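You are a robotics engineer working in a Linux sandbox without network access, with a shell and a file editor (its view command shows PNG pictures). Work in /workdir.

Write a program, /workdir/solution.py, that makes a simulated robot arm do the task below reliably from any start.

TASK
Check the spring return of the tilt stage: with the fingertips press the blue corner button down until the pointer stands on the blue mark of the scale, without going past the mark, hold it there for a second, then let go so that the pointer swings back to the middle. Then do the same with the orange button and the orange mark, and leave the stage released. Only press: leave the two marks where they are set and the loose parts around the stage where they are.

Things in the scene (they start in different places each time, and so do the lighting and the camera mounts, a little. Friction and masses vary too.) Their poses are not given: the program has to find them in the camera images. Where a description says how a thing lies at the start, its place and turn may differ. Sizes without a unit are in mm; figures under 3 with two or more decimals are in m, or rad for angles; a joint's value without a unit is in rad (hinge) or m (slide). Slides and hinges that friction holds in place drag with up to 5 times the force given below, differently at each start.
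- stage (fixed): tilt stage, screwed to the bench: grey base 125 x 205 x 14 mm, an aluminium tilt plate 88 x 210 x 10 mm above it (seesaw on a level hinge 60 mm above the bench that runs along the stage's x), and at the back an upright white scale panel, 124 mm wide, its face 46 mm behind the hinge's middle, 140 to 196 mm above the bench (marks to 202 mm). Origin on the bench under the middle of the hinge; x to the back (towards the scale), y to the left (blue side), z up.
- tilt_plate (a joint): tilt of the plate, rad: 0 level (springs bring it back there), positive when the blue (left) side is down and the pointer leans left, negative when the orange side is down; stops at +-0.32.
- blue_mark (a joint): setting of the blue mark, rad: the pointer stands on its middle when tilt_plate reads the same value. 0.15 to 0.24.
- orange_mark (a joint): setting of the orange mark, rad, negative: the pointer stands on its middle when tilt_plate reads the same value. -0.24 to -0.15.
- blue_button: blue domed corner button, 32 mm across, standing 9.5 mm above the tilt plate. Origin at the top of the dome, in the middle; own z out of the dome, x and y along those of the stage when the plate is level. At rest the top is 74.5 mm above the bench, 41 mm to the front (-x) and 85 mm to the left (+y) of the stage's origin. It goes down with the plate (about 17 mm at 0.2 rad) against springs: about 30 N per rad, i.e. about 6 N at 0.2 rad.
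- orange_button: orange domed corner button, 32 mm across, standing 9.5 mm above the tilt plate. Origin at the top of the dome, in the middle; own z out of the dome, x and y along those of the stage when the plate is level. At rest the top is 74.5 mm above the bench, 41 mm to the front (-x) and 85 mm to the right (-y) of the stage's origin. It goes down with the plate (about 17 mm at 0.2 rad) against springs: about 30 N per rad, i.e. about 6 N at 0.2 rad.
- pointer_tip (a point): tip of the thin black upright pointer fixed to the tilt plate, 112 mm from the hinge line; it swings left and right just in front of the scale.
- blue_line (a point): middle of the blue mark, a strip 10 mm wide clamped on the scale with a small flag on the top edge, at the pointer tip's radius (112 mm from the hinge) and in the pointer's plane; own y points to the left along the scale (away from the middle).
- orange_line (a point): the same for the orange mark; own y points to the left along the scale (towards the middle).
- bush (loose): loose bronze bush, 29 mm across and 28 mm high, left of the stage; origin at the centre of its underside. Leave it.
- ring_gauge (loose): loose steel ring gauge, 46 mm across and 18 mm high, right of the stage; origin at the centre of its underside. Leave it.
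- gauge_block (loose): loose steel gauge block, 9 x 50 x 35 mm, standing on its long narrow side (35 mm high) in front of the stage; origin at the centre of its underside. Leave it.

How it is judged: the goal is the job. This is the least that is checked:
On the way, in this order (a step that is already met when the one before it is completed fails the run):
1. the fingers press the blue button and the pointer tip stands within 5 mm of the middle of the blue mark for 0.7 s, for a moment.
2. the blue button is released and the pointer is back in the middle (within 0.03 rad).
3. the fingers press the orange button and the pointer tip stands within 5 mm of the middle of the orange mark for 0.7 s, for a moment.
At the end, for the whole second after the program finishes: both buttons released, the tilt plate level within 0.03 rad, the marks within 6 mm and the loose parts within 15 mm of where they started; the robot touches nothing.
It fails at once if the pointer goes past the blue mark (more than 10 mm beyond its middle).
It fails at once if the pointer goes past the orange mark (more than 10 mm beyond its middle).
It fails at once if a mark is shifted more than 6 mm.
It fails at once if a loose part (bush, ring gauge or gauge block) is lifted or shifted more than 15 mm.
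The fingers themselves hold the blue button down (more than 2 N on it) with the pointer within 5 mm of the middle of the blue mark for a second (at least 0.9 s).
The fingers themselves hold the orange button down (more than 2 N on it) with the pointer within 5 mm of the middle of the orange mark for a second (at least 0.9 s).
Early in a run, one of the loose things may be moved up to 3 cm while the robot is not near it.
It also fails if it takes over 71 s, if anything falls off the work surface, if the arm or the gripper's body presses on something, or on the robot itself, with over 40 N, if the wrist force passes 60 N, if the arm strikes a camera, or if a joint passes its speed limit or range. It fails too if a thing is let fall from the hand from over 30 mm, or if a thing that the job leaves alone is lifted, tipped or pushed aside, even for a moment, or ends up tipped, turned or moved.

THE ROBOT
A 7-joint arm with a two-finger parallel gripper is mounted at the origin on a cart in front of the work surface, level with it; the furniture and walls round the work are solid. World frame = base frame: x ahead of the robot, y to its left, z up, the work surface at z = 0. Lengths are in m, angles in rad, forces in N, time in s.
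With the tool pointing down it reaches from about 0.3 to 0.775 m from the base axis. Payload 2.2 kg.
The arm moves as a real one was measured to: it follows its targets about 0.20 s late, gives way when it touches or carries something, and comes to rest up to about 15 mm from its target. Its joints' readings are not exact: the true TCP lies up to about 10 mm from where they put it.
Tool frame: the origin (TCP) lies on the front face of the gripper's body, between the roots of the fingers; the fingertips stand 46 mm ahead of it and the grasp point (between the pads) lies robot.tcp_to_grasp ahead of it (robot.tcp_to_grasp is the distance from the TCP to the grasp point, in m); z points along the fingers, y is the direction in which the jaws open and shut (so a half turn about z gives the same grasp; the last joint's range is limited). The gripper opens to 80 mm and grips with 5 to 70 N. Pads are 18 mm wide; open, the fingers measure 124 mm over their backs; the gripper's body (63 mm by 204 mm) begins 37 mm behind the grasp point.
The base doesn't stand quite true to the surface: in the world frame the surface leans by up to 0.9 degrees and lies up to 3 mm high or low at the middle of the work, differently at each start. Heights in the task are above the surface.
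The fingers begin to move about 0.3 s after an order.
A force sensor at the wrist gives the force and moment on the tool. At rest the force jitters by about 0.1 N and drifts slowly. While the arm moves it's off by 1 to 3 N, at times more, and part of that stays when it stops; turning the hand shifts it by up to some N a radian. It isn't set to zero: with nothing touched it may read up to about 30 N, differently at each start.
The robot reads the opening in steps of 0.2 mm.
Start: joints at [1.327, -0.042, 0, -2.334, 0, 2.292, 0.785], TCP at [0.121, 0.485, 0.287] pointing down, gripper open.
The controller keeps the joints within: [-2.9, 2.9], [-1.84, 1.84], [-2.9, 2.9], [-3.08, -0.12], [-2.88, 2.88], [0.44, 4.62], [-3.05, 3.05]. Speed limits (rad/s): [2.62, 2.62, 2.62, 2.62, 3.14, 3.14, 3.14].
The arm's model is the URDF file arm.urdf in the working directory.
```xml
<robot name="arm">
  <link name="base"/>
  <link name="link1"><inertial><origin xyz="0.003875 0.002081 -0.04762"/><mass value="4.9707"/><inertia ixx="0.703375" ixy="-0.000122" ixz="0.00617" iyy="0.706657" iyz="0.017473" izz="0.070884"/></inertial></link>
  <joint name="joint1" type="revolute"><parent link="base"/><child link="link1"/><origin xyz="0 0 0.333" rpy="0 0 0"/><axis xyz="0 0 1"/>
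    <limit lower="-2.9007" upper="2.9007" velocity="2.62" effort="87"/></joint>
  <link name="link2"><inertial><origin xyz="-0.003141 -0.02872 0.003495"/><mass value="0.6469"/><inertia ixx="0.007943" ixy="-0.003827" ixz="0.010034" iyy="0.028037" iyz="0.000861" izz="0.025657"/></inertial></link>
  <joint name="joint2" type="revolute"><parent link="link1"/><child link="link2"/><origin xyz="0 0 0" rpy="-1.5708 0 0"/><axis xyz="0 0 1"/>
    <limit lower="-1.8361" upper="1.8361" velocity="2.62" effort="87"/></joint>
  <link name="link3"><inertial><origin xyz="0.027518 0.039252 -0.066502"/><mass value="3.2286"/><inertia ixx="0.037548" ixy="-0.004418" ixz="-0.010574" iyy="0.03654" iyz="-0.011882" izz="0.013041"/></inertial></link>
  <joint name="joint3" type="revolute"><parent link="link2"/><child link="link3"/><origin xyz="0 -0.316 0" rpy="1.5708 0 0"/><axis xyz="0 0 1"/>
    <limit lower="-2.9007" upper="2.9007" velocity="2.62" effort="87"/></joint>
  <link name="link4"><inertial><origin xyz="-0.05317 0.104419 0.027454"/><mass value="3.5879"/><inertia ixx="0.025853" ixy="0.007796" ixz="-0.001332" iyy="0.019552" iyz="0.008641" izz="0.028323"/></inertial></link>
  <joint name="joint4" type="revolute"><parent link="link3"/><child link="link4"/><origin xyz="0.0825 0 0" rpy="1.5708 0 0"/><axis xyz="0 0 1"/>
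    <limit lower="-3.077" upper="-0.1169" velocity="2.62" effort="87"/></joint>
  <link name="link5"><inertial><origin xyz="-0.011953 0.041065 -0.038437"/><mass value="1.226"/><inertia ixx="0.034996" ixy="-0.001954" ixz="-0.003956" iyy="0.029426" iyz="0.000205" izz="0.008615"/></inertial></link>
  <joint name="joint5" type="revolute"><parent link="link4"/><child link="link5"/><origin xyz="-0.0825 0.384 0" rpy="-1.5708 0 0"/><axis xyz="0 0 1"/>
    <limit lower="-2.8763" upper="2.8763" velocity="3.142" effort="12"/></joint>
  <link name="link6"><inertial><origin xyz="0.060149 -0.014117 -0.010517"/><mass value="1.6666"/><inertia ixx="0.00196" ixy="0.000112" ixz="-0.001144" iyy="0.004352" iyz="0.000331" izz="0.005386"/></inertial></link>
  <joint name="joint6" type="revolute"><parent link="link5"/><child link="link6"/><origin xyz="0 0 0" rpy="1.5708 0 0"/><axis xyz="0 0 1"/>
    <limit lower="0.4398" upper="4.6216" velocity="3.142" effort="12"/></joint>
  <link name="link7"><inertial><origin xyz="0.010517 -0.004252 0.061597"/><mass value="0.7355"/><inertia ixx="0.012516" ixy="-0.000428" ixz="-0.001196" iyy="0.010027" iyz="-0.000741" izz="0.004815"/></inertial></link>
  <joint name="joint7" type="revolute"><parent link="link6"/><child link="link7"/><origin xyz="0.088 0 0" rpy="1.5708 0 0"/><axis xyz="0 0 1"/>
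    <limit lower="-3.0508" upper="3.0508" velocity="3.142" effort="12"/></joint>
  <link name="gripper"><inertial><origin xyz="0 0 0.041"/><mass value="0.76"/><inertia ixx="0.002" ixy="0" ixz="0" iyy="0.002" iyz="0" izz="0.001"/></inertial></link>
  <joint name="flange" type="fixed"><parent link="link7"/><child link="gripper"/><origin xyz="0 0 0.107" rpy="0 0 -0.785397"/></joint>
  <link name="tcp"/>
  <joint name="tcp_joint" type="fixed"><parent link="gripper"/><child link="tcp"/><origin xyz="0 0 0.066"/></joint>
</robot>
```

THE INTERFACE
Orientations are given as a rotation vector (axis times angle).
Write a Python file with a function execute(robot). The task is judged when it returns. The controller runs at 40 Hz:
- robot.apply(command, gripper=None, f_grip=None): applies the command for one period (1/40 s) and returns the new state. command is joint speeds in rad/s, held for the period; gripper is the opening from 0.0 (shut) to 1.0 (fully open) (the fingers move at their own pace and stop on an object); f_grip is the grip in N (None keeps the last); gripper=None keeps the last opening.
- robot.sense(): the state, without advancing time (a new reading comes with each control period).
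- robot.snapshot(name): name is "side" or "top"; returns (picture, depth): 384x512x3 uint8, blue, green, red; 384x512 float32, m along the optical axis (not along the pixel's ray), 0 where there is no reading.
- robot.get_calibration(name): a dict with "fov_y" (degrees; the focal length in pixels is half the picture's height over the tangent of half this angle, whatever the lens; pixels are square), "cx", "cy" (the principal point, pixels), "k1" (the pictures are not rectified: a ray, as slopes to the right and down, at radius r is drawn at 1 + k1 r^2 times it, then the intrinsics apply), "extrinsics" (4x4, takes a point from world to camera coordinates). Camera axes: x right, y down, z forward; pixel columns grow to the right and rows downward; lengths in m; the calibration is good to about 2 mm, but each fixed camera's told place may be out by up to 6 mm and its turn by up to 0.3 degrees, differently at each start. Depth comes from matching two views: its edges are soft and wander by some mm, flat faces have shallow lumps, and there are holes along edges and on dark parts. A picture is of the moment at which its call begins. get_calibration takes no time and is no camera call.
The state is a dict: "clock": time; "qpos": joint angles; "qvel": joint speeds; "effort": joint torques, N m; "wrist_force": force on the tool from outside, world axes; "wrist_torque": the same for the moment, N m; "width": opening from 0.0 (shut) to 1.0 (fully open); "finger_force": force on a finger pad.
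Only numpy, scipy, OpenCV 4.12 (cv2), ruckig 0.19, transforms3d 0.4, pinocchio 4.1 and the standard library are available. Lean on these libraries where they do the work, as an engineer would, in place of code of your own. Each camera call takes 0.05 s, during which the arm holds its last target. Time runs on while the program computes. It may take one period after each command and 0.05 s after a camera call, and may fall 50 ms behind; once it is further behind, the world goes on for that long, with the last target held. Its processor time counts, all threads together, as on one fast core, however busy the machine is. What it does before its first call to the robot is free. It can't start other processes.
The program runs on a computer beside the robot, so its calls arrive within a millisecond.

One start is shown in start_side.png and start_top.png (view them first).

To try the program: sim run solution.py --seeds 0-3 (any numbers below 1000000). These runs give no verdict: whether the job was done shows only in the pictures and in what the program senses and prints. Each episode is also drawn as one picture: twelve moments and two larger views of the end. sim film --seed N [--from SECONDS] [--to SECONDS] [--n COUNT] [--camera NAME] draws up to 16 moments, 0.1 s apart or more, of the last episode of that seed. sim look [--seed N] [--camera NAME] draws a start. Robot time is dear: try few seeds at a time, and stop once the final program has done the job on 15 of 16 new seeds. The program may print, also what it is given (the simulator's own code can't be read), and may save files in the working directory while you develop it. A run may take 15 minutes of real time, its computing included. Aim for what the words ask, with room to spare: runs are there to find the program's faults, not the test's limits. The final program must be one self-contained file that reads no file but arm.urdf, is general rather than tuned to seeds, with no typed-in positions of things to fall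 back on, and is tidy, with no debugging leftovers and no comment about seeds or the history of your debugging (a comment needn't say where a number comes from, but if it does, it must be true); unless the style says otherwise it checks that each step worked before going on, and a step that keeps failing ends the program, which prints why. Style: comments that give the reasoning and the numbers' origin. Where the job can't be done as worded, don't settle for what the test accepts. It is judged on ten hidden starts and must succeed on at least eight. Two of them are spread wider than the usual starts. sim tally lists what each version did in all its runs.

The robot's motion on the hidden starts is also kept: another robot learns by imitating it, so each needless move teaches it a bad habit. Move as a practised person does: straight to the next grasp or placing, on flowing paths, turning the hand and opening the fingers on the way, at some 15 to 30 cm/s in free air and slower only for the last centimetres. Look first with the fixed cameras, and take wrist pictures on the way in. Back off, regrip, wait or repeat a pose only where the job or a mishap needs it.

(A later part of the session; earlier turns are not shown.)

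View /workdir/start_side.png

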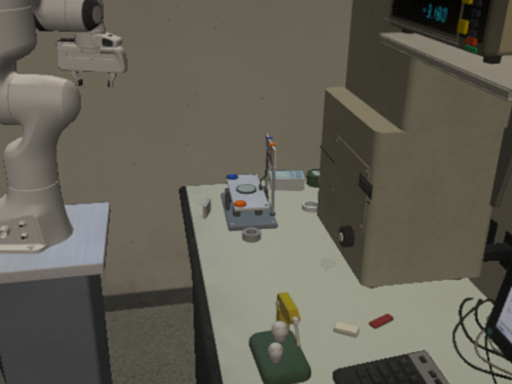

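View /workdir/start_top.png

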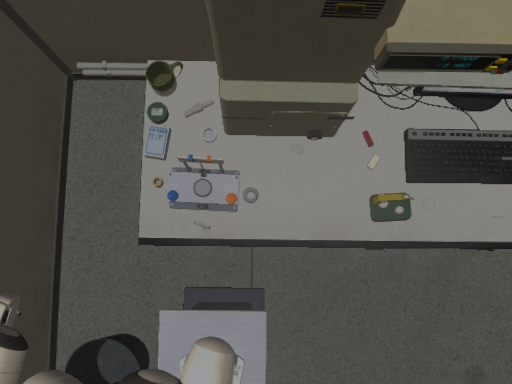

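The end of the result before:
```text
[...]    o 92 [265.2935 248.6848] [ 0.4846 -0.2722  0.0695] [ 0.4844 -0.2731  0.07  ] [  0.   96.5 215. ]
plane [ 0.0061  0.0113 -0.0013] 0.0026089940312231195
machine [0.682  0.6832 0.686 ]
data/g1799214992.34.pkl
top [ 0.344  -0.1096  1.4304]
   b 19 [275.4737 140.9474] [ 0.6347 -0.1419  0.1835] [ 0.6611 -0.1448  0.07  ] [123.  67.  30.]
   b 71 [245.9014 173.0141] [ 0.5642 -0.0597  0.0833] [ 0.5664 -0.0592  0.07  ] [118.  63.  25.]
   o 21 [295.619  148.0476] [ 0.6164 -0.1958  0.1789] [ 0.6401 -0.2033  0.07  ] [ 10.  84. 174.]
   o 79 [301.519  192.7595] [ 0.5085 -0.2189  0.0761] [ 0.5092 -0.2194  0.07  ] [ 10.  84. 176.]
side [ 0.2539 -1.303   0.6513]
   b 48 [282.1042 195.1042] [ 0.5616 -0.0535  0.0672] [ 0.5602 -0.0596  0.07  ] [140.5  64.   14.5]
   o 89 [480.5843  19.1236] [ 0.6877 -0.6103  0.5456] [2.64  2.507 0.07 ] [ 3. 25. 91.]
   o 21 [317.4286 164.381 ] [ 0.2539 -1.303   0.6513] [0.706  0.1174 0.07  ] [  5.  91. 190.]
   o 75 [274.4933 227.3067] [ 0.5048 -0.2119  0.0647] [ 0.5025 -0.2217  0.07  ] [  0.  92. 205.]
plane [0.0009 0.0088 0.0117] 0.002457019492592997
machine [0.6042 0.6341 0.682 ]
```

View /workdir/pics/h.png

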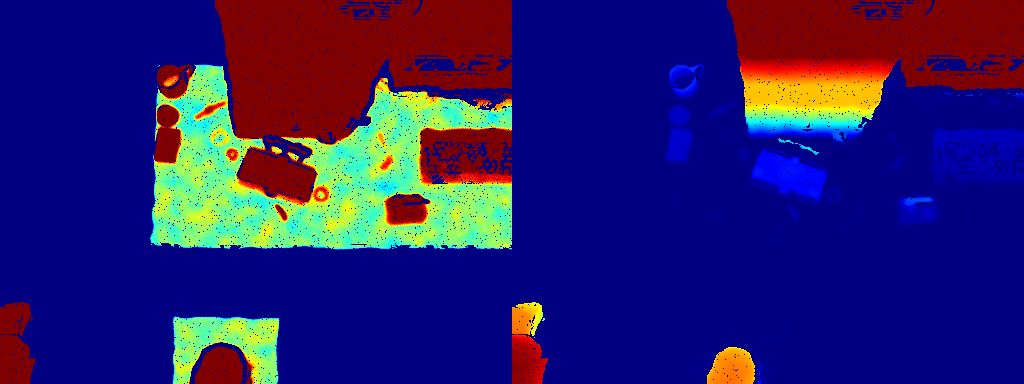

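```bash
cd /workdir; cat > exp1.py <<'E'
import numpy as np, cv2, pickle, time, pinocchio as pin
from scipy.spatial.transform import Rotation as Rot
DT=.025
class Cam:
    def __init__(s,c):
        f=192/np.tan(np.radians(c['fov_y'])/2); s.K=np.array([[f,0,c['cx']],[0,f,c['cy']],[0,0,1]]); s.D=np.array([c['k1'],0,0,0.]); E=np.array(c['extrinsics']); s.R=E[:3,:3]; s.t=E[:3,3]; s.o=-s.R.T@s.t
    def rays(s,uv):
        n=cv2.undistortPoints(np.asarray(uv,float).reshape(-1,1,2),s.K,s.D).reshape(-1,2); return np.c_[n,np.ones(len(n))]@s.R
    def at(s,uv,z):
        r=s.rays(uv); return s.o+r*((z-s.o[2])/r[:,2])[:,None]
def blobs(im,col):
    h=cv2.cvtColor(im,cv2.COLOR_BGR2HSV)
    m=cv2.inRange(h,(100,130,40),(125,255,255)) if col=='b' else cv2.inRange(h,(5,170,70),(19,255,255))
    n,l,st,c=cv2.connectedComponentsWithStats(m)
    return c[1+np.argmax(st[1:,4])]
M=pin.buildModelFromUrdf('arm.urdf');D=M.createData();F=M.getFrameId('tcp')
def fk(q):
    pin.framesForwardKinematics(M,D,q);T=D.oMf[F];return T.translation+T.rotation[:,2]*.046,T.rotation.copy()
def down(a): return Rot.from_euler('z',a).as_matrix()@np.diag([1.,-1,-1])
def execute(robot):
    L={'log':[],'pics':[],'top_cal':robot.get_calibration('top'),'side_cal':robot.get_calibration('side')}
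    L['top']=[robot.snapshot('top')];L['side']=[robot.snapshot('side')]
    c=Cam(L['top_cal']);B=c.at(blobs(L['top'][0][0],'b'),.07)[0];O=c.at(blobs(L['top'][0][0],'o'),.07)[0]
    yaw=np.arctan2(*(B-O)[1::-1])-np.pi/2
    S={'s':robot.sense()};q=S['s']['qpos'].copy();p,R=fk(q);a=np.arctan2(R[1,0],R[0,0])
    def step(p,a):
        nonlocal q
        qn=q.copy();R=down(a)
        for i in range(2):
            x,Rc=fk(qn);J=pin.computeFrameJacobian(M,D,qn,F,pin.LOCAL_WORLD_ALIGNED)
            e=np.r_[p-R[:,2]*.046-(x-Rc[:,2]*.046),pin.log3(R@Rc.T)]
            k=[0,1,3,4,5,6];qn[k]+=np.linalg.solve(J[:,k],e)
        s=robot.apply((qn-q)/DT,gripper=0.,f_grip=15);q=qn;S['s']=s
        L['log'].append((s['clock'],q.copy(),s['qpos'],fk(q)[0],fk(s['qpos'])[0],s['wrist_force'],s['wrist_torque'],s['width']))
    def move(p1,a1,T):
        nonlocal p,a
        for t in np.linspace(0,1,int(T/DT)+1)[1:]:
            u=t**3*(10-15*t+6*t*t);step(p+(p1-p)*u,a+(a1-a)*u)
        p,a=p1.copy(),a1
    def pic(tag):
        L['pics'].append((tag,len(L['log']),S['s'],robot.snapshot('side'),robot.snapshot('top')))
    sc=Cam(L['side_cal']).o; los=np.arctan2(*(O-sc)[1::-1])
    for nm,P,ya,T in (('b',B,yaw,3.5),('o',O,max(yaw,los+.52-np.pi/2),1.8)):
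        move(np.r_[P[:2],.11],ya,T);move(p,a,1.);pic(nm+'hover')
        f0=S['s']['wrist_force'].copy()
        for i in range(40):
            for k in range(8):
                p=p-[0,0,.00025];step(p,a)
            pic(nm)
            if S['s']['wrist_force'][2]-f0[2]>6.5: break
        move(p,a,1.);pic(nm+'hold')
        move(np.r_[P[:2],.11],ya,1.);move(p,a,.3);pic(nm+'up')
    L['B'],L['O']=B,O
    pickle.dump(L,open(f'/workdir/data/e{time.time():.2f}.pkl','wb'))
E
sim run exp1.py --seeds 2-3; ls data pics
```

```text
seed 2: stopped at 31.45 s: the program stopped with an error, or used up its computing time (31.45 s)
  peaks (forces smoothed over 0.04 s; joint_speed as a share of its limit): {'wrist_N': 8.76, 'joint_speed': 0.39}
  printed:
    Traceback (most recent call last):
      File "/workdir/exp1.py", line 54, in execute
        pickle.dump(L,open(f'/workdir/data/e{time.time():.2f}.pkl','wb'))
        ~~~~~~~~~~~^^^^^^^^^^^^^^^^^^^^^^^^^^^^^^^^^^^^^^^^^^^^^^^^^^^^^^
    OSError: [Errno 27] File too large
seed 3: stopped at 32.35 s: the program stopped with an error, or used up its computing time (32.35 s)
  peaks (forces smoothed over 0.04 s; joint_speed as a share of its limit): {'wrist_N': 8.93, 'joint_speed': 0.41}
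  printed:
    Traceback (most recent call last):
      File "/workdir/exp1.py", line 54, in execute
        pickle.dump(L,open(f'/workdir/data/e{time.time():.2f}.pkl','wb'))
        ~~~~~~~~~~~^^^^^^^^^^^^^^^^^^^^^^^^^^^^^^^^^^^^^^^^^^^^^^^^^^^^^^
    OSError: [Errno 27] File too large
seed 2 drawn, picture: /workdir/pics/film_6_2.png
seed 3 drawn, picture: /workdir/pics/film_6_3.png
2 run
data:
e1799215261.29.pkl
e1799215312.29.pkl
g1799214991.35.pkl
g1799214991.50.pkl
g1799214991.66.pkl
g1799214992.34.pkl

pics:
all.png
film_6_2.png
film_6_3.png
h.png
look_1.png
side.png
top.png
```

```bash
cd /workdir; ls -la data; python -c "import matplotlib; print('mpl')"
```

View /workdir/pics/film_6_3.png

```text
total 195608
drwxr-xr-x 2 agent agent     4096 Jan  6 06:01 .
drwxr-xr-x 4 agent agent     4096 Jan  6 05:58 ..
-rw-r--r-- 1 agent agent 67108864 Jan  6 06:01 e1799215261.29.pkl
-rw-r--r-- 1 agent agent 67108864 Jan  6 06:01 e1799215312.29.pkl
-rw-r--r-- 1 agent agent 16517401 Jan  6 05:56 g1799214991.35.pkl
-rw-r--r-- 1 agent agent 16517401 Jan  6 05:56 g1799214991.50.pkl
-rw-r--r-- 1 agent agent 16517401 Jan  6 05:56 g1799214991.66.pkl
-rw-r--r-- 1 agent agent 16517401 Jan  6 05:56 g1799214992.34.pkl
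Traceback (most recent call last):
  File "<string>", line 1, in <module>
    import matplotlib; print('mpl')
    ^^^^^^^^^^^^^^^^^
ModuleNotFoundError: No module named 'matplotlib'
```

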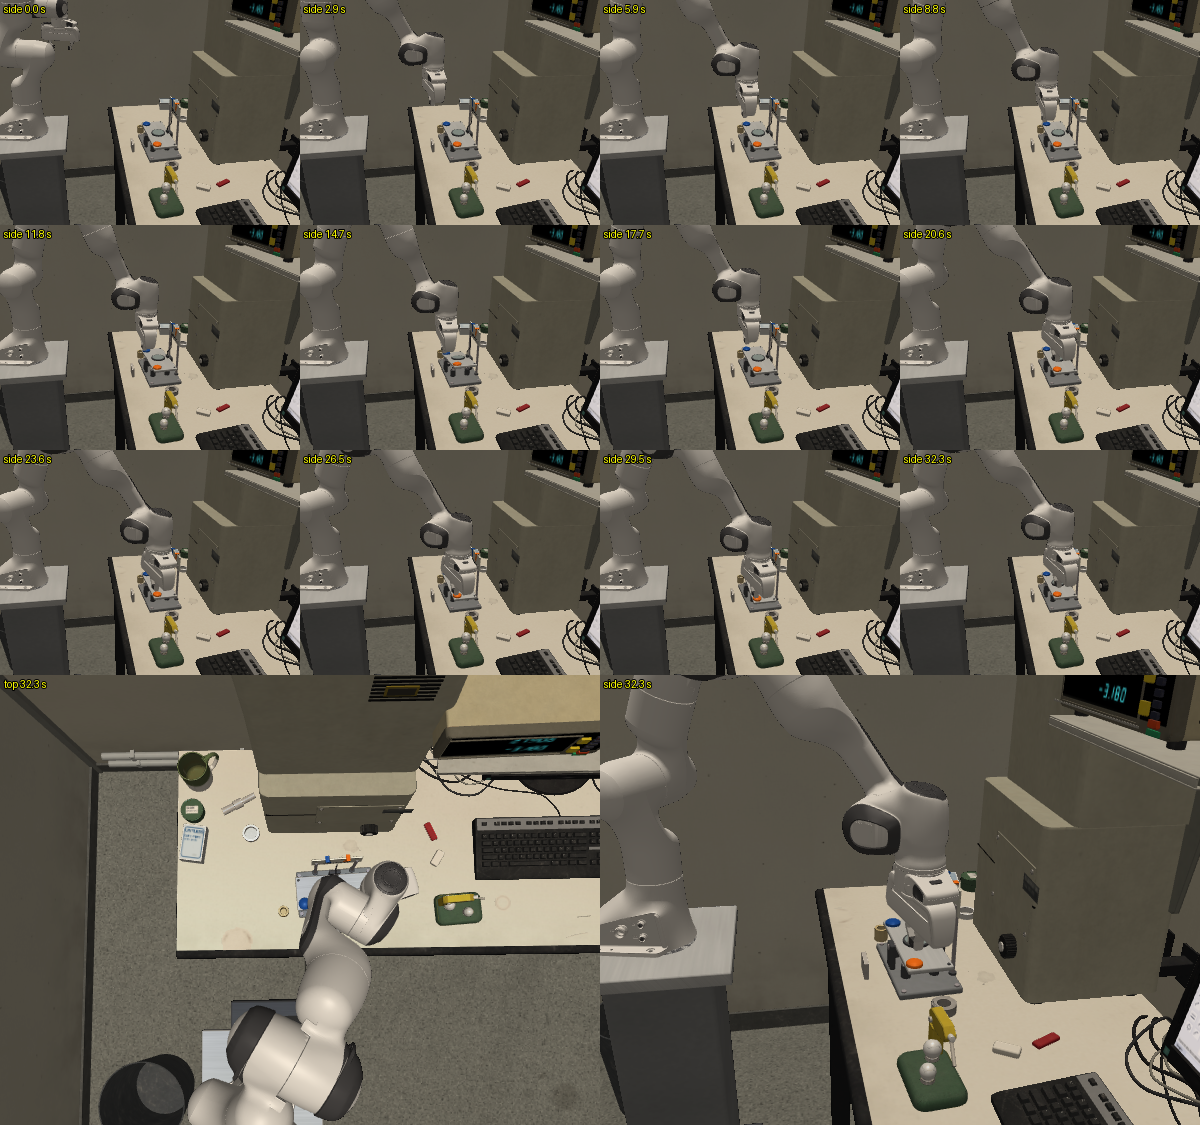

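```bash
cd /workdir; cat > rec.py <<'E'
import pickle,glob,numpy as np,cv2
np.set_printoptions(precision=1,suppress=True,linewidth=170)
for j,f in enumerate(sorted(glob.glob('data/e*.pkl'))):
    u=pickle._Unpickler(open(f,'rb'))
    try: u.load()
    except Exception as e: print(type(e))
    st=u.metastack+[u.stack]
    log=[x for s in st for x in s if isinstance(x,list) and len(x)>500][0]
    pics=[x for s in st for x in s if isinstance(x,tuple) and len(x)==5 and isinstance(x[0],str)]
    print(len(log),[p[0] for p in pics])
    pickle.dump((log,pics),open(f'data/r{j}.pkl','wb'))
    for i in list(range(0,190,8))+list(range(190,len(log),16)):
        l=log[i];print(i,round(l[0],2),l[3]*1e3,(l[4]-l[3])*1e3,(l[2]-l[1])*1e3,l[5]-log[0][5],round(l[7],2))
E
python rec.py
```

```text
<class 'EOFError'>
1002 ['bhover', 'b', 'b', 'b', 'b', 'b', 'b', 'b', 'b', 'b', 'b', 'b', 'b', 'b', 'b', 'b', 'b', 'b', 'b', 'b', 'b', 'b', 'b', 'b']
0 0.12 [120.9 485.3 241.2] [-0.  0. -0.] [ 0.   0.2  0.   0.3  0.  -0.5 -0. ] [0. 0. 0.] 1.0
8 0.33 [121.7 483.8 240.9] [-0.9  1.5  0.3] [ 2.4  3.1 -0.   4.7  0.  -2.  -0.7] [-0.1 -0.1 -0.1] 1.0
16 0.53 [126.2 476.3 239.3] [-4.4  8.5  1.7] [14.3 17.9 -1.5 26.6  0.  -9.7 -4. ] [-0.3 -0.2  0.4] 0.9
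24 0.72 [136.1 459.2 235.6] [-9.  20.   1.2] [ 31.6  50.5  -2.8  65.8   0.  -26.1 -10.3] [-0.4  1.4  0.1] 0.65
32 0.93 [152.6 430.9 229.6] [-13.2  32.9   0.1] [ 52.4  88.7  -4.1 109.    0.1 -45.7 -16.8] [-0.6  0.8 -0.1] 0.4
40 1.12 [175.7 391.4 221.1] [-16.9  45.3   1.7] [ 78.8 114.2  -5.8 138.8   0.1 -55.2 -17.5] [-0.2  0.5 -1.4] 0.15
48 1.32 [204.8 341.7 210.4] [-20.5  55.1   3.8] [112.1 125.3  -7.4 150.9   0.1 -59.3  -3.1] [-0.  -0.1  0.9] 0.01
56 1.52 [238.6 283.9 198. ] [-23.9  62.    5.7] [151.1 117.3  -8.4 142.2   0.1 -60.8  34.7] [-1.5 -1.9 -0.6] 0.01
64 1.73 [275.5 220.8 184.4] [-26.6  65.1   7.4] [186.8  81.5  -9.2 110.3   0.2 -63.9  67.1] [ 3.2 -0.6  2.4] 0.01
72 1.93 [313.6 155.6 170.4] [-28.4  64.1   9.3] [203.9  18.7  -9.9  58.1   0.1 -68.9  80.8] [ 1.3 -2.  -1.3] 0.01
80 2.12 [351.   91.6 156.6] [-30.9  59.9  13.6] [194.9 -62.1 -10.   -6.7   0.1 -71.7  74. ] [-0.4 -1.   1.9] 0.01
88 2.33 [385.7  32.2 143.8] [-35.5  53.4  16.9] [ 164.9 -129.2  -10.   -74.4    0.1  -55.4   52.3] [ 2.2 -0.4  0.6] 0.01
96 2.52 [416.1 -19.7 132.7] [-37.6  47.1  17.7] [ 128.5 -152.5  -10.  -115.3    0.   -32.2   29.1] [-1.8 -1.3  0.5] 0.01
104 2.73 [440.7 -61.9 123.6] [-33.5  39.7  17.1] [  94.6 -139.9  -10.  -119.5   -0.   -16.2   13.1] [ 1.7 -0.5 -0.1] 0.01
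112 2.92 [458.9 -93.  116.9] [-27.1  30.2  13.6] [  65.6 -109.9  -10.  -103.2   -0.1   -7.     5.2] [-0.1 -1.1 -1.1] 0.01
120 3.12 [ 470.5 -112.8  112.6] [-19.7  19.8   9. ] [ 42.2 -75.2 -10.  -76.8  -0.1  -0.2  -0.6] [-1.6 -0.  -1.2] 0.01
128 3.33 [ 476.1 -122.5  110.6] [-12.4  10.2   4.6] [ 24.8 -43.1 -10.  -48.3  -0.1   4.1  -4.3] [ 0.7 -1.8  0.5] 0.01
136 3.52 [ 477.6 -125.1  110. ] [-6.8  3.6  1.3] [ 14.2 -19.4 -10.  -25.1  -0.1   5.3  -5.3] [ 0.  -0.7 -0.3] 0.01
144 3.73 [ 477.7 -125.1  110. ] [-4.1  1.5 -0.2] [ 11.6  -9.  -10.  -14.6  -0.1   5.3  -5.4] [ 0.1 -0.5  0. ] 0.01
152 3.92 [ 477.7 -125.1  110. ] [-3.7  1.4 -0.2] [ 11.6  -7.9 -10.  -13.3  -0.1   5.3  -5.4] [ 0.  -0.6  0.1] 0.01
160 4.12 [ 477.7 -125.1  110. ] [-3.7  1.4 -0.2] [ 11.6  -7.9 -10.  -13.2  -0.1   5.3  -5.4] [-0.2 -0.6 -0.1] 0.01
168 4.33 [ 477.7 -125.1  110. ] [-3.7  1.4 -0.2] [ 11.6  -7.9 -10.  -13.2  -0.1   5.3  -5.4] [-0.2 -0.7 -0.1] 0.01
176 4.53 [ 477.7 -125.1  110. ] [-3.7  1.4 -0.2] [ 11.6  -7.9 -10.  -13.2  -0.1   5.3  -5.4] [-0.1 -0.8  0. ] 0.01
184 4.83 [ 477.7 -125.1  108.7] [-3.7  1.4  1. ] [ 11.6 -11.  -10.  -13.3  -0.1   2.2  -5.4] [-0.2 -0.6 -0. ] 0.01
190 5.08 [ 477.7 -125.1  107.2] [-4.1  1.5  1.5] [ 11.6 -12.7 -10.  -13.4  -0.1  -1.4  -5.4] [ 0.4 -1.1 -0.2] 0.01
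206 5.67 [ 477.7 -125.1  103.2] [-5.   1.8  1.9] [ 11.6 -13.9 -10.  -11.7  -0.1 -11.2  -5.4] [ 0.3 -0.8  0.1] 0.01
222 6.28 [ 477.7 -125.1   99.2] [-5.4  1.8  2.2] [ 11.6 -14.5 -10.  -10.5  -0.1 -16.4  -5.4] [ 0.1 -0.6 -0.2] 0.01
238 6.88 [ 477.7 -125.1   95.2] [-5.4  1.8  2.2] [ 11.6 -14.5 -10.  -10.5  -0.1 -16.4  -5.3] [-0.2 -0.7 -0.1] 0.01
254 7.47 [ 477.7 -125.1   91.2] [-5.4  1.8  2.3] [ 11.6 -14.6 -10.  -10.5  -0.1 -16.5  -5.3] [ 0.2 -0.6 -0. ] 0.01
270 8.07 [ 477.7 -125.1   87.2] [-5.3  1.8  2.3] [ 11.6 -14.7 -10.  -10.5  -0.1 -16.6  -5.3] [ 0.3 -0.9  0.1] 0.01
286 8.68 [ 477.7 -125.1   83.2] [-5.3  1.7  2.4] [ 11.6 -14.8 -10.  -10.6  -0.1 -16.7  -5.3] [ 0.2 -0.6 -0. ] 0.01
302 9.28 [ 477.7 -125.1   79.2] [-5.3  1.7  2.4] [ 11.6 -14.9 -10.  -10.6  -0.1 -16.8  -5.3] [-0.3 -0.9 -0.2] 0.01
318 9.88 [ 477.7 -125.1   75.3] [-5.3  1.7  2.5] [ 11.6 -15.  -10.  -10.6  -0.2 -16.9  -5.3] [-0.  -0.9 -0.1] 0.01
334 10.47 [ 477.7 -125.1   71.3] [-5.2  1.6  3.3] [ 11.6 -17.  -10.  -11.   -0.2 -18.1  -5.3] [-0.3 -0.   0.5] 0.01
350 11.07 [ 477.7 -125.1   67.3] [-5.2  2.   4.6] [ 11.6 -20.8  -9.3 -12.3  -0.2 -19.7  -5.3] [-0.3  0.5  1.3] 0.01
366 11.68 [ 477.7 -125.1   63.3] [-5.1  2.2  5.9] [ 11.6 -24.4  -8.7 -13.6  -0.2 -21.2  -5.3] [-0.6  0.4  2.5] 0.01
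382 12.28 [ 477.7 -125.1   59.3] [-5.   2.5  7.1] [ 11.6 -28.   -8.3 -14.9  -0.2 -22.7  -5.3] [-0.8  0.8  3.5] 0.01
398 12.88 [ 477.7 -125.1   55.3] [-5.   2.6  8.4] [ 11.6 -31.5  -8.1 -16.1  -0.2 -24.1  -5.3] [-1.1  1.   4.2] 0.01
414 13.47 [ 477.7 -125.1   51.3] [-4.9  2.6  9.8] [ 11.6 -35.3  -7.9 -17.5  -0.2 -25.7  -5.3] [-1.2  0.9  5.1] 0.01
430 14.07 [ 477.7 -125.1   47.3] [-4.8  2.6 11.2] [ 11.6 -39.5  -7.9 -19.   -0.2 -27.3  -5.3] [-2.2  1.1  6.4] 0.01
446 14.68 [ 477.7 -125.1   44. ] [-4.7  2.6 12. ] [ 11.6 -41.7  -7.9 -20.2  -0.2 -27.2  -5.3] [-2.5 -0.2  7.2] 0.01
462 15.07 [ 477.7 -125.1   44. ] [-4.7  2.5 11.8] [ 11.5 -40.9  -7.9 -19.9  -0.2 -26.7  -5.3] [-2.5 -0.1  7.4] 0.01
478 15.47 [ 477.7 -125.1   44. ] [-4.7  2.5 11.8] [ 11.5 -40.9  -7.9 -19.9  -0.2 -26.7  -5.3] [-2.6  0.1  7.5] 0.01
494 15.97 [ 477.7 -125.1   52.7] [-4.7  2.5  3.1] [ 11.5 -17.   -7.9 -15.1  -0.2  -7.6  -5.3] [-3.   0.2  7.3] 0.01
510 16.38 [ 477.7 -125.1   97. ] [ -3.6   2.2 -29.6] [11.5 71.2 -7.9 -0.3 -0.1 63.7 -5.4] [-2.8 -1.3  1.6] 0.01
526 16.77 [ 477.7 -125.1  110. ] [ 4.   0.2 -8.3] [11.  27.1 -7.9  7.8 -0.1 27.2 -5.4] [ 0.5 -0.9 -0.1] 0.01
542 17.27 [ 477.8 -127.1  110. ] [ 3.9  2.2 -5.9] [14.8 19.8 -7.9  5.8 -0.1 21.6  1. ] [ 0.1 -0.8 -0.4] 0.01
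558 17.68 [ 479.7 -160.7  110. ] [-0.3 24.3 -5.4] [ 54.6  -5.2  -7.9 -31.9  -0.1  35.2  84.5] [ 0.6 -1.2  0.2] 0.01
574 18.07 [ 483.4 -227.3  110. ] [-5.6 35.8  2.2] [ 66.8 -51.4  -7.9 -79.8  -0.1  43.2 118.8] [-0.8  0.3 -0.3] 0.01
590 18.48 [ 486.5 -281.5  110. ] [-6.1 23.9  2.3] [ 40.9 -47.1  -7.9 -74.4  -0.1  42.4  80.5] [-0.5  0.1  0.4] 0.01
606 18.88 [ 487.2 -294.4  110. ] [-3.   4.6  0.3] [ 12.7 -15.7  -7.9 -29.5  -0.1  27.3  24.9] [ 0.  -0.4 -0.3] 0.01
622 19.27 [ 487.2 -294.4  110. ] [-1.5  2.8 -0.5] [ 11.5  -8.8  -7.9 -20.6  -0.1  24.5  18. ] [ 0.1 -0.3 -0. ] 0.01
638 19.68 [ 487.2 -294.4  110. ] [-1.5  2.8 -0.5] [ 11.5  -8.8  -7.9 -20.5  -0.1  24.4  17.9] [ 0.2 -0.4  0. ] 0.01
654 20.18 [ 487.2 -294.4  108. ] [-1.5  2.8  1.4] [ 11.5 -12.8  -7.9 -20.6  -0.1  20.3  17.9] [ 0.2 -0.6 -0.3] 0.01
670 20.77 [ 487.2 -294.4  104. ] [-2.4  3.3  1.7] [ 11.5 -14.   -7.9 -19.5  -0.2  12.1  17.9] [-0.1 -0.8 -0.1] 0.01
686 21.38 [ 487.2 -294.4  100. ] [-2.9  3.7  2.1] [ 11.5 -14.6  -7.9 -17.6  -0.2   3.9  17.9] [-0.1 -0.7  0.1] 0.01
702 21.98 [ 487.2 -294.4   96. ] [-3.5  4.   2.5] [ 11.4 -15.2  -7.9 -15.7  -0.2  -4.2  17.9] [ 0.2 -0.5  0.1] 0.01
718 22.57 [ 487.2 -294.4   92. ] [-4.1  4.4  2.9] [ 11.4 -15.8  -7.9 -13.9  -0.2 -12.2  17.9] [ 0.1 -0.7  0.2] 0.01
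734 23.18 [ 487.2 -294.4   88. ] [-4.3  4.4  3. ] [ 11.4 -16.   -7.9 -13.2  -0.2 -14.9  17.9] [ 0.1 -0.8  0.1] 0.01
750 23.77 [ 487.2 -294.4   84. ] [-4.3  4.4  3.1] [ 11.4 -16.1  -7.9 -13.3  -0.2 -15.   17.9] [ 0.4 -0.6  0.2] 0.01
766 24.38 [ 487.2 -294.4   80. ] [-4.3  4.4  3.1] [ 11.4 -16.2  -7.9 -13.3  -0.2 -15.   17.9] [ 0.4 -0.6  0. ] 0.01
782 24.98 [ 487.2 -294.4   76. ] [-4.3  4.4  3.2] [ 11.4 -16.3  -7.9 -13.4  -0.2 -15.1  17.9] [ 0.3 -0.2  0. ] 0.01
798 25.57 [ 487.2 -294.4   72. ] [-4.1  4.3  3.6] [ 11.4 -17.   -7.9 -13.3  -0.2 -15.5  17.9] [-0.3 -0.8  0.6] 0.01
814 26.18 [ 487.2 -294.4   68. ] [-4.   4.   5.1] [ 11.1 -20.2  -7.9 -14.1  -0.2 -16.9  17.9] [-0.1 -0.9  1.3] 0.01
830 26.77 [ 487.2 -294.4   64. ] [-4.   3.8  6.5] [ 10.8 -23.3  -7.9 -14.8  -0.2 -18.2  17.9] [-0.4 -1.1  2. ] 0.01
846 27.38 [ 487.2 -294.4   60. ] [-3.9  3.6  7.9] [ 10.6 -26.6  -7.9 -15.7  -0.2 -19.6  17.9] [-0.8 -1.2  3.1] 0.01
862 27.98 [ 487.2 -294.4   56. ] [-3.8  3.5  9.4] [ 10.5 -30.1  -7.9 -16.7  -0.2 -21.2  17.9] [-1.  -1.4  3.7] 0.01
878 28.57 [ 487.2 -294.4   52. ] [-3.8  3.4 11. ] [ 10.5 -33.8  -7.9 -18.   -0.2 -23.   17.7] [-1.1 -0.7  4.7] 0.01
894 29.18 [ 487.2 -294.4   48. ] [-3.7  3.4 12.5] [ 10.5 -37.6  -7.9 -19.3  -0.2 -24.8  17.5] [-1.3 -0.1  5.7] 0.01
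910 29.77 [ 487.2 -294.4   44. ] [-3.7  3.4 14.1] [ 10.5 -41.6  -7.8 -20.8  -0.2 -26.7  17.3] [-1.   1.   6.8] 0.01
926 30.27 [ 487.2 -294.4   44. ] [-3.6  3.5 13.1] [ 10.5 -39.1  -7.7 -20.4  -0.2 -24.5  17.3] [-1.3  0.8  7.4] 0.01
942 30.68 [ 487.2 -294.4   44. ] [-3.6  3.5 13.1] [ 10.5 -39.1  -7.7 -20.4  -0.2 -24.5  17.3] [-1.3  1.   7.5] 0.01
958 31.18 [ 487.2 -294.4   47.8] [-3.6  3.4  9.3] [ 10.5 -30.1  -7.7 -18.4  -0.2 -17.5  17.3] [-1.6  1.1  7.4] 0.01
974 31.57 [ 487.2 -294.4   89. ] [ -2.9   3.  -25.7] [10.5 50.8 -7.7 -3.2 -0.2 48.5 16.7] [-3.3  0.6  3.4] 0.01
990 31.98 [ 487.2 -294.4  110. ] [  3.7  -0.9 -11.4] [10.5 29.1 -7.7  6.2 -0.1 33.3 16.7] [-0.  -1.2  0.5] 0.01
<class 'EOFError'>
978 ['bhover', 'b', 'b', 'b', 'b', 'b', 'b', 'b', 'b', 'b', 'b', 'b', 'b', 'b', 'b', 'b', 'b', 'b', 'b', 'b', 'b', 'b', 'b', 'b']
0 0.12 [120.8 485.3 241.2] [-0.  0.  0.] [ 0.   0.2  0.   0.3  0.  -0.5 -0. ] [0. 0. 0.] 1.0
8 0.33 [121.8 483.9 240.9] [-1.   1.4  0.3] [ 2.6  2.9 -0.   4.5  0.  -2.  -1.3] [ 0.1  0.  -0.1] 1.0
16 0.53 [127.  476.5 239.3] [-5.   8.3  1.7] [15.7 16.7 -1.8 25.2  0.  -9.4 -7.5] [-0.2 -0.2 -0. ] 0.9
24 0.72 [138.6 459.9 235.6] [-10.3  19.3   1.4] [ 34.4  46.7  -3.2  62.    0.  -25.5 -20.3] [-0.4 -0.1  0.5] 0.65
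32 0.93 [157.9 432.3 229.6] [-15.3  31.8   0.4] [ 56.8  82.4  -4.7 102.7   0.  -45.  -32.2] [-0.4  0.2  0.9] 0.4
40 1.12 [184.8 393.8 221.1] [-20.3  43.8   1.8] [ 85.3 103.9  -6.2 128.9   0.  -54.7 -34.4] [-0.1  0.4  0.6] 0.15
48 1.32 [218.7 345.4 210.4] [-24.7  53.1   4. ] [119.1 108.3  -8.1 136.    0.  -59.9 -28.3] [-0.7 -1.7 -1.6] 0.01
56 1.52 [258.1 289.1 198. ] [-28.1  59.    5.9] [154.3  91.6 -10.1 121.2   0.1 -62.7 -14.3] [ 1.1  0.5 -3.3] 0.01
64 1.73 [301.2 227.6 184.4] [-31.6  61.5   7.8] [183.1  48.8 -11.1  83.4   0.1 -65.5  13.5] [ 0.3 -1.8 -1.7] 0.01
72 1.93 [345.7 164.  170.4] [-35.2  61.1  10.3] [194.1 -14.9 -11.2  27.2   0.1 -66.5  31.2] [-3.5 -1.2  0.4] 0.01
80 2.12 [389.3 101.6 156.6] [-39.   56.6  16.2] [178.9 -92.8 -11.2 -40.7   0.  -61.5  20.9] [-0.7  0.7 -0.5] 0.01
88 2.33 [429.8  43.7 143.8] [-44.9  50.3  17.6] [ 148.5 -143.   -11.2 -106.8    0.   -36.1    1.1] [-0.2  0.1 -1.8] 0.01
96 2.52 [465.2  -6.9 132.7] [-43.9  44.8  18.6] [ 115.3 -153.2  -11.2 -134.5   -0.   -15.9  -20.8] [-1.  -2.   1.1] 0.01
104 2.73 [494.  -48.  123.6] [-38.4  36.1  17. ] [  82.2 -136.6  -11.2 -133.8   -0.    -2.   -48.2] [ 0.6  1.  -2.1] 0.01
112 2.92 [515.2 -78.3 116.9] [-30.5  26.1  12.9] [  55.4 -106.9  -11.2 -117.    -0.    12.5  -53.2] [-1.5  0.8 -0.5] 0.01
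120 3.12 [528.7 -97.6 112.6] [-21.4  16.5   7.8] [ 36.  -73.1 -11.2 -90.4  -0.   25.  -45.1] [-0.6 -1.1 -0.2] 0.01
128 3.33 [ 535.3 -107.1  110.6] [-12.8   7.9   3.2] [ 21.8 -41.6 -11.2 -60.   -0.1  30.4 -33.7] [-0.4 -1.8 -0.1] 0.01
136 3.52 [ 537.1 -109.6  110. ] [-6.5  1.9  0.2] [ 13.1 -18.5 -11.2 -33.3  -0.1  26.1 -23.6] [-0.4 -0.5  0.2] 0.01
144 3.73 [ 537.1 -109.6  110. ] [-3.5  0.1 -1. ] [ 11.   -8.5 -11.2 -20.9  -0.   23.  -18.1] [-1.2 -0.6  0.3] 0.01
152 3.92 [ 537.1 -109.6  110. ] [-3.  0. -1.] [ 11.   -7.4 -11.2 -19.1  -0.   22.1 -16.7] [-1.  -0.4  0.2] 0.01
160 4.12 [ 537.1 -109.6  110. ] [-3.  0. -1.] [ 11.   -7.4 -11.2 -19.   -0.1  22.  -16.5] [-1.1 -0.6  0.1] 0.01
168 4.33 [ 537.1 -109.6  110. ] [-3.  0. -1.] [ 11.   -7.4 -11.2 -19.   -0.1  22.  -16.4] [-1.  -0.6 -0. ] 0.01
176 4.53 [ 537.1 -109.6  110. ] [-3.  0. -1.] [ 11.   -7.4 -11.2 -19.   -0.1  22.  -16.4] [-0.9 -0.5  0. ] 0.01
184 4.83 [ 537.1 -109.6  108.7] [-3.   0.   0.3] [ 11.  -10.1 -11.2 -19.   -0.   19.3 -16.4] [-0.9 -0.4 -0.1] 0.01
190 5.08 [ 537.1 -109.6  107.2] [-3.4  0.1  0.7] [ 11.  -11.5 -11.2 -19.1  -0.1  16.  -16.4] [-0.9 -0.4 -0.3] 0.01
206 5.67 [ 537.1 -109.6  103.2] [-4.3  0.3  1. ] [ 11.  -12.3 -11.2 -17.5  -0.1   7.4 -16.3] [-0.9 -0.6 -0.2] 0.01
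222 6.28 [ 537.1 -109.6   99.2] [-5.   0.4  1.4] [ 11.  -13.  -11.2 -15.6  -0.1  -1.1 -16.3] [-0.9 -0.9 -0.1] 0.01
238 6.88 [ 537.1 -109.6   95.2] [-5.7  0.5  1.8] [ 11.  -13.7 -11.2 -13.6  -0.1  -9.6 -16.2] [-0.8 -0.7  0.5] 0.01
254 7.47 [ 537.1 -109.6   91.2] [-6.2  0.6  2.1] [ 11.  -14.3 -11.2 -12.   -0.1 -16.4 -16.2] [-1.  -0.7  0.1] 0.01
270 8.07 [ 537.1 -109.6   87.2] [-6.2  0.6  2.2] [ 11.  -14.3 -11.2 -12.   -0.1 -16.6 -16.2] [-1.2 -0.4  0.4] 0.01
286 8.68 [ 537.1 -109.6   83.2] [-6.2  0.6  2.2] [ 11.  -14.4 -11.2 -12.   -0.1 -16.7 -16.1] [-0.7 -0.4  0.1] 0.01
302 9.28 [ 537.1 -109.6   79.2] [-6.2  0.5  2.3] [ 11.  -14.5 -11.2 -12.   -0.1 -16.8 -16.1] [-0.7 -0.7 -0.4] 0.01
318 9.88 [ 537.1 -109.6   75.3] [-6.1  0.5  2.8] [ 11.  -15.5 -11.2 -12.1  -0.1 -17.4 -16.1] [-1.1 -0.   0.4] 0.01
334 10.47 [ 537.1 -109.6   71.3] [-6.   0.8  4.2] [ 11.  -18.9 -10.6 -13.1  -0.1 -19.1 -15.9] [-1.3  0.2  1. ] 0.01
350 11.07 [ 537.1 -109.6   67.3] [-5.9  1.1  5.5] [ 11.  -22.2 -10.1 -14.1  -0.1 -20.5 -15.7] [-1.2  0.4  2.3] 0.01
366 11.68 [ 537.1 -109.6   63.3] [-5.8  1.3  6.9] [ 11.  -25.6  -9.7 -15.2  -0.1 -22.1 -15.4] [-1.9  0.5  2.9] 0.01
382 12.28 [ 537.1 -109.6   59.3] [-5.7  1.5  8.3] [ 11.  -29.1  -9.4 -16.4  -0.1 -23.8 -15.1] [-1.8  0.5  4.1] 0.01
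398 12.88 [ 537.1 -109.6   55.3] [-5.7  1.6  9.8] [ 11.  -33.   -9.2 -17.6  -0.1 -25.7 -14.8] [-2.3  1.2  5.1] 0.01
414 13.47 [ 537.1 -109.6   51.3] [-5.6  1.6 11.4] [ 11.  -37.   -9.2 -19.1  -0.1 -27.6 -14.4] [-2.3  0.9  5.9] 0.01
430 14.07 [ 537.1 -109.6   48. ] [-5.6  1.6 12.2] [ 11.  -39.2  -9.2 -20.2  -0.1 -27.9 -14.1] [-2.7  0.6  7.1] 0.01
446 14.47 [ 537.1 -109.6   48. ] [-5.6  1.6 12. ] [ 11.  -38.5  -9.2 -20.   -0.1 -27.6 -13.9] [-2.9  0.6  7. ] 0.01
462 14.88 [ 537.1 -109.6   48. ] [-5.6  1.6 12. ] [ 11.  -38.5  -9.2 -20.   -0.1 -27.6 -13.9] [-3.   0.7  6.9] 0.01
478 15.38 [ 537.1 -109.6   56.2] [-5.6  1.5  3.9] [ 11.  -18.7  -9.2 -15.9  -0.1 -11.7 -13.8] [-3.8  1.   7. ] 0.01
494 15.78 [ 537.1 -109.6   97.7] [ -4.1   1.1 -27.1] [ 10.8  55.7  -9.2  -3.3  -0.1  51.6 -12.7] [-2.8  0.2  1.7] 0.01
510 16.18 [ 537.1 -109.6  110. ] [ 3.2 -0.3 -8.2] [ 10.5  22.8  -9.2   5.8  -0.   25.1 -12.7] [-1.5 -0.7 -0.1] 0.01
526 16.68 [ 536.6 -111.5  110. ] [ 3.7  1.6 -6.1] [14.  18.7 -9.2  6.4 -0.1 19.8 -2.2] [-1.  -0.6 -0.2] 0.01
542 17.07 [ 526.9 -143.8  110. ] [10.8 22.4 -6.1] [ 54.3  22.6  -9.2  12.9  -0.1  17.1 129.8] [0.3 1.3 0.1] 0.01
558 17.48 [ 507.9 -208.   110. ] [14.  30.3 -6.1] [ 70.5  16.8  -9.2   3.4  -0.1  20.9 197.8] [-1.2 -2.2 -1.9] 0.01
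574 17.88 [ 492.4 -260.3  110. ] [ 5.2 19.4 -4.9] [ 45.3  -1.2  -9.2 -22.7  -0.1  31.4 137.4] [-1.1 -0.1 -0.1] 0.01
590 18.27 [ 488.6 -272.7  110. ] [-1.4  2.9 -1.1] [ 13.3  -7.2  -9.2 -19.8  -0.1  25.2  32.8] [-0.1 -0.4  0.2] 0.01
606 18.68 [ 488.6 -272.7  110. ] [-1.5  2.1 -0.8] [ 11.8  -7.2  -9.1 -18.9  -0.1  24.3  17.8] [-0.5 -0.5 -0. ] 0.01
622 19.07 [ 488.6 -272.7  110. ] [-1.5  2.1 -0.8] [ 11.8  -7.2  -9.1 -18.9  -0.1  24.3  17.4] [-0.6 -0.4 -0.2] 0.01
638 19.57 [ 488.6 -272.7  108. ] [-1.5  2.1  1.1] [ 11.8 -11.4  -9.1 -19.   -0.1  20.1  17.4] [-0.5 -0.3 -0.3] 0.01
654 20.18 [ 488.6 -272.7  104. ] [-2.7  2.7  1.7] [ 11.8 -13.7  -9.1 -19.   -0.1  11.7  17.4] [-0.4 -0.5 -0.2] 0.01
670 20.77 [ 488.6 -272.7  100. ] [-3.3  3.1  2.1] [ 11.8 -14.5  -9.1 -17.1  -0.1   3.4  17.4] [-0.5 -0.3 -0.1] 0.01
686 21.38 [ 488.6 -272.7   96. ] [-3.9  3.4  2.5] [ 11.8 -15.1  -9.1 -15.2  -0.1  -4.9  17.4] [-0.6 -0.2 -0.1] 0.01
702 21.98 [ 488.6 -272.7   92. ] [-4.5  3.7  2.9] [ 11.8 -15.8  -9.1 -13.3  -0.1 -13.1  17.4] [-0.3 -1.1  0.2] 0.01
718 22.57 [ 488.6 -272.7   88. ] [-4.6  3.8  3. ] [ 11.8 -16.   -9.1 -12.8  -0.1 -15.1  17.4] [-0.4 -1.   0.1] 0.01
734 23.18 [ 488.6 -272.7   84. ] [-4.6  3.7  3. ] [ 11.8 -16.   -9.1 -12.9  -0.1 -15.2  17.4] [-0.5 -0.6  0.1] 0.01
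750 23.77 [ 488.6 -272.7   80. ] [-4.6  3.7  3.1] [ 11.8 -16.1  -9.1 -12.9  -0.1 -15.3  17.4] [-0.2 -0.4  0.4] 0.01
766 24.38 [ 488.6 -272.7   76. ] [-4.6  3.7  3.1] [ 11.8 -16.2  -9.1 -13.   -0.1 -15.3  17.4] [-0.4 -0.8  0.1] 0.01
782 24.98 [ 488.6 -272.7   72. ] [-4.5  3.6  4. ] [ 11.8 -18.1  -9.1 -13.3  -0.1 -16.4  17.4] [-1.1 -1.   0.9] 0.01
798 25.57 [ 488.6 -272.7   68. ] [-4.6  3.4  5.5] [ 11.4 -21.6  -9.1 -14.4  -0.1 -17.9  17.4] [-1.5 -1.5  1.8] 0.01
814 26.18 [ 488.6 -272.7   64. ] [-4.6  3.2  6.9] [ 11.1 -24.9  -9.1 -15.4  -0.1 -19.3  17.4] [-1.8 -1.4  2.3] 0.01
830 26.77 [ 488.6 -272.7   60. ] [-4.6  3.   8.3] [ 10.8 -28.3  -9.1 -16.6  -0.1 -20.9  17.4] [-1.9 -1.4  3.4] 0.01
846 27.38 [ 488.6 -272.7   56. ] [-4.6  2.9  9.7] [ 10.7 -31.8  -9.1 -17.8  -0.1 -22.4  17.4] [-2.7 -1.1  4.1] 0.01
862 27.98 [ 488.6 -272.7   52. ] [-4.6  2.9 11.1] [ 10.7 -35.4  -9.1 -19.1  -0.1 -24.   17.4] [-2.4 -0.7  5.3] 0.01
878 28.57 [ 488.6 -272.7   48. ] [-4.6  2.9 12.6] [ 10.7 -39.2  -9.1 -20.6  -0.1 -25.8  17.4] [-2.1  0.3  6.3] 0.01
894 29.18 [ 488.6 -272.7   46. ] [-4.6  3.  12.5] [ 10.7 -39.   -8.9 -21.1  -0.1 -24.7  17.4] [-2.5  0.6  7.2] 0.01
910 29.57 [ 488.6 -272.7   46. ] [-4.6  3.  12.5] [ 10.7 -39.   -8.9 -21.1  -0.1 -24.7  17.4] [-2.5  0.5  7.1] 0.01
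926 29.98 [ 488.6 -272.7   46. ] [-4.6  3.  12.5] [ 10.7 -39.   -8.9 -21.1  -0.1 -24.7  17.4] [-2.6  0.6  7.3] 0.01
942 30.48 [ 488.6 -272.7   66.3] [-4.4  2.9 -7.7] [ 10.7   8.9  -8.9 -11.5  -0.1  14.1  17.4] [-4.8  1.5  6.9] 0.01
958 30.88 [ 488.6 -272.7  106.3] [  1.5  -0.2 -24.2] [10.7 54.7 -8.9  3.7 -0.1 57.8 17.2] [-0.6 -1.4 -0.5] 0.01
974 31.27 [ 488.6 -272.7  110. ] [ 3.8 -1.4 -5.5] [10.7 17.6 -8.9  6.3 -0.1 22.6 17. ] [-0.4 -0.7 -0.2] 0.01
```

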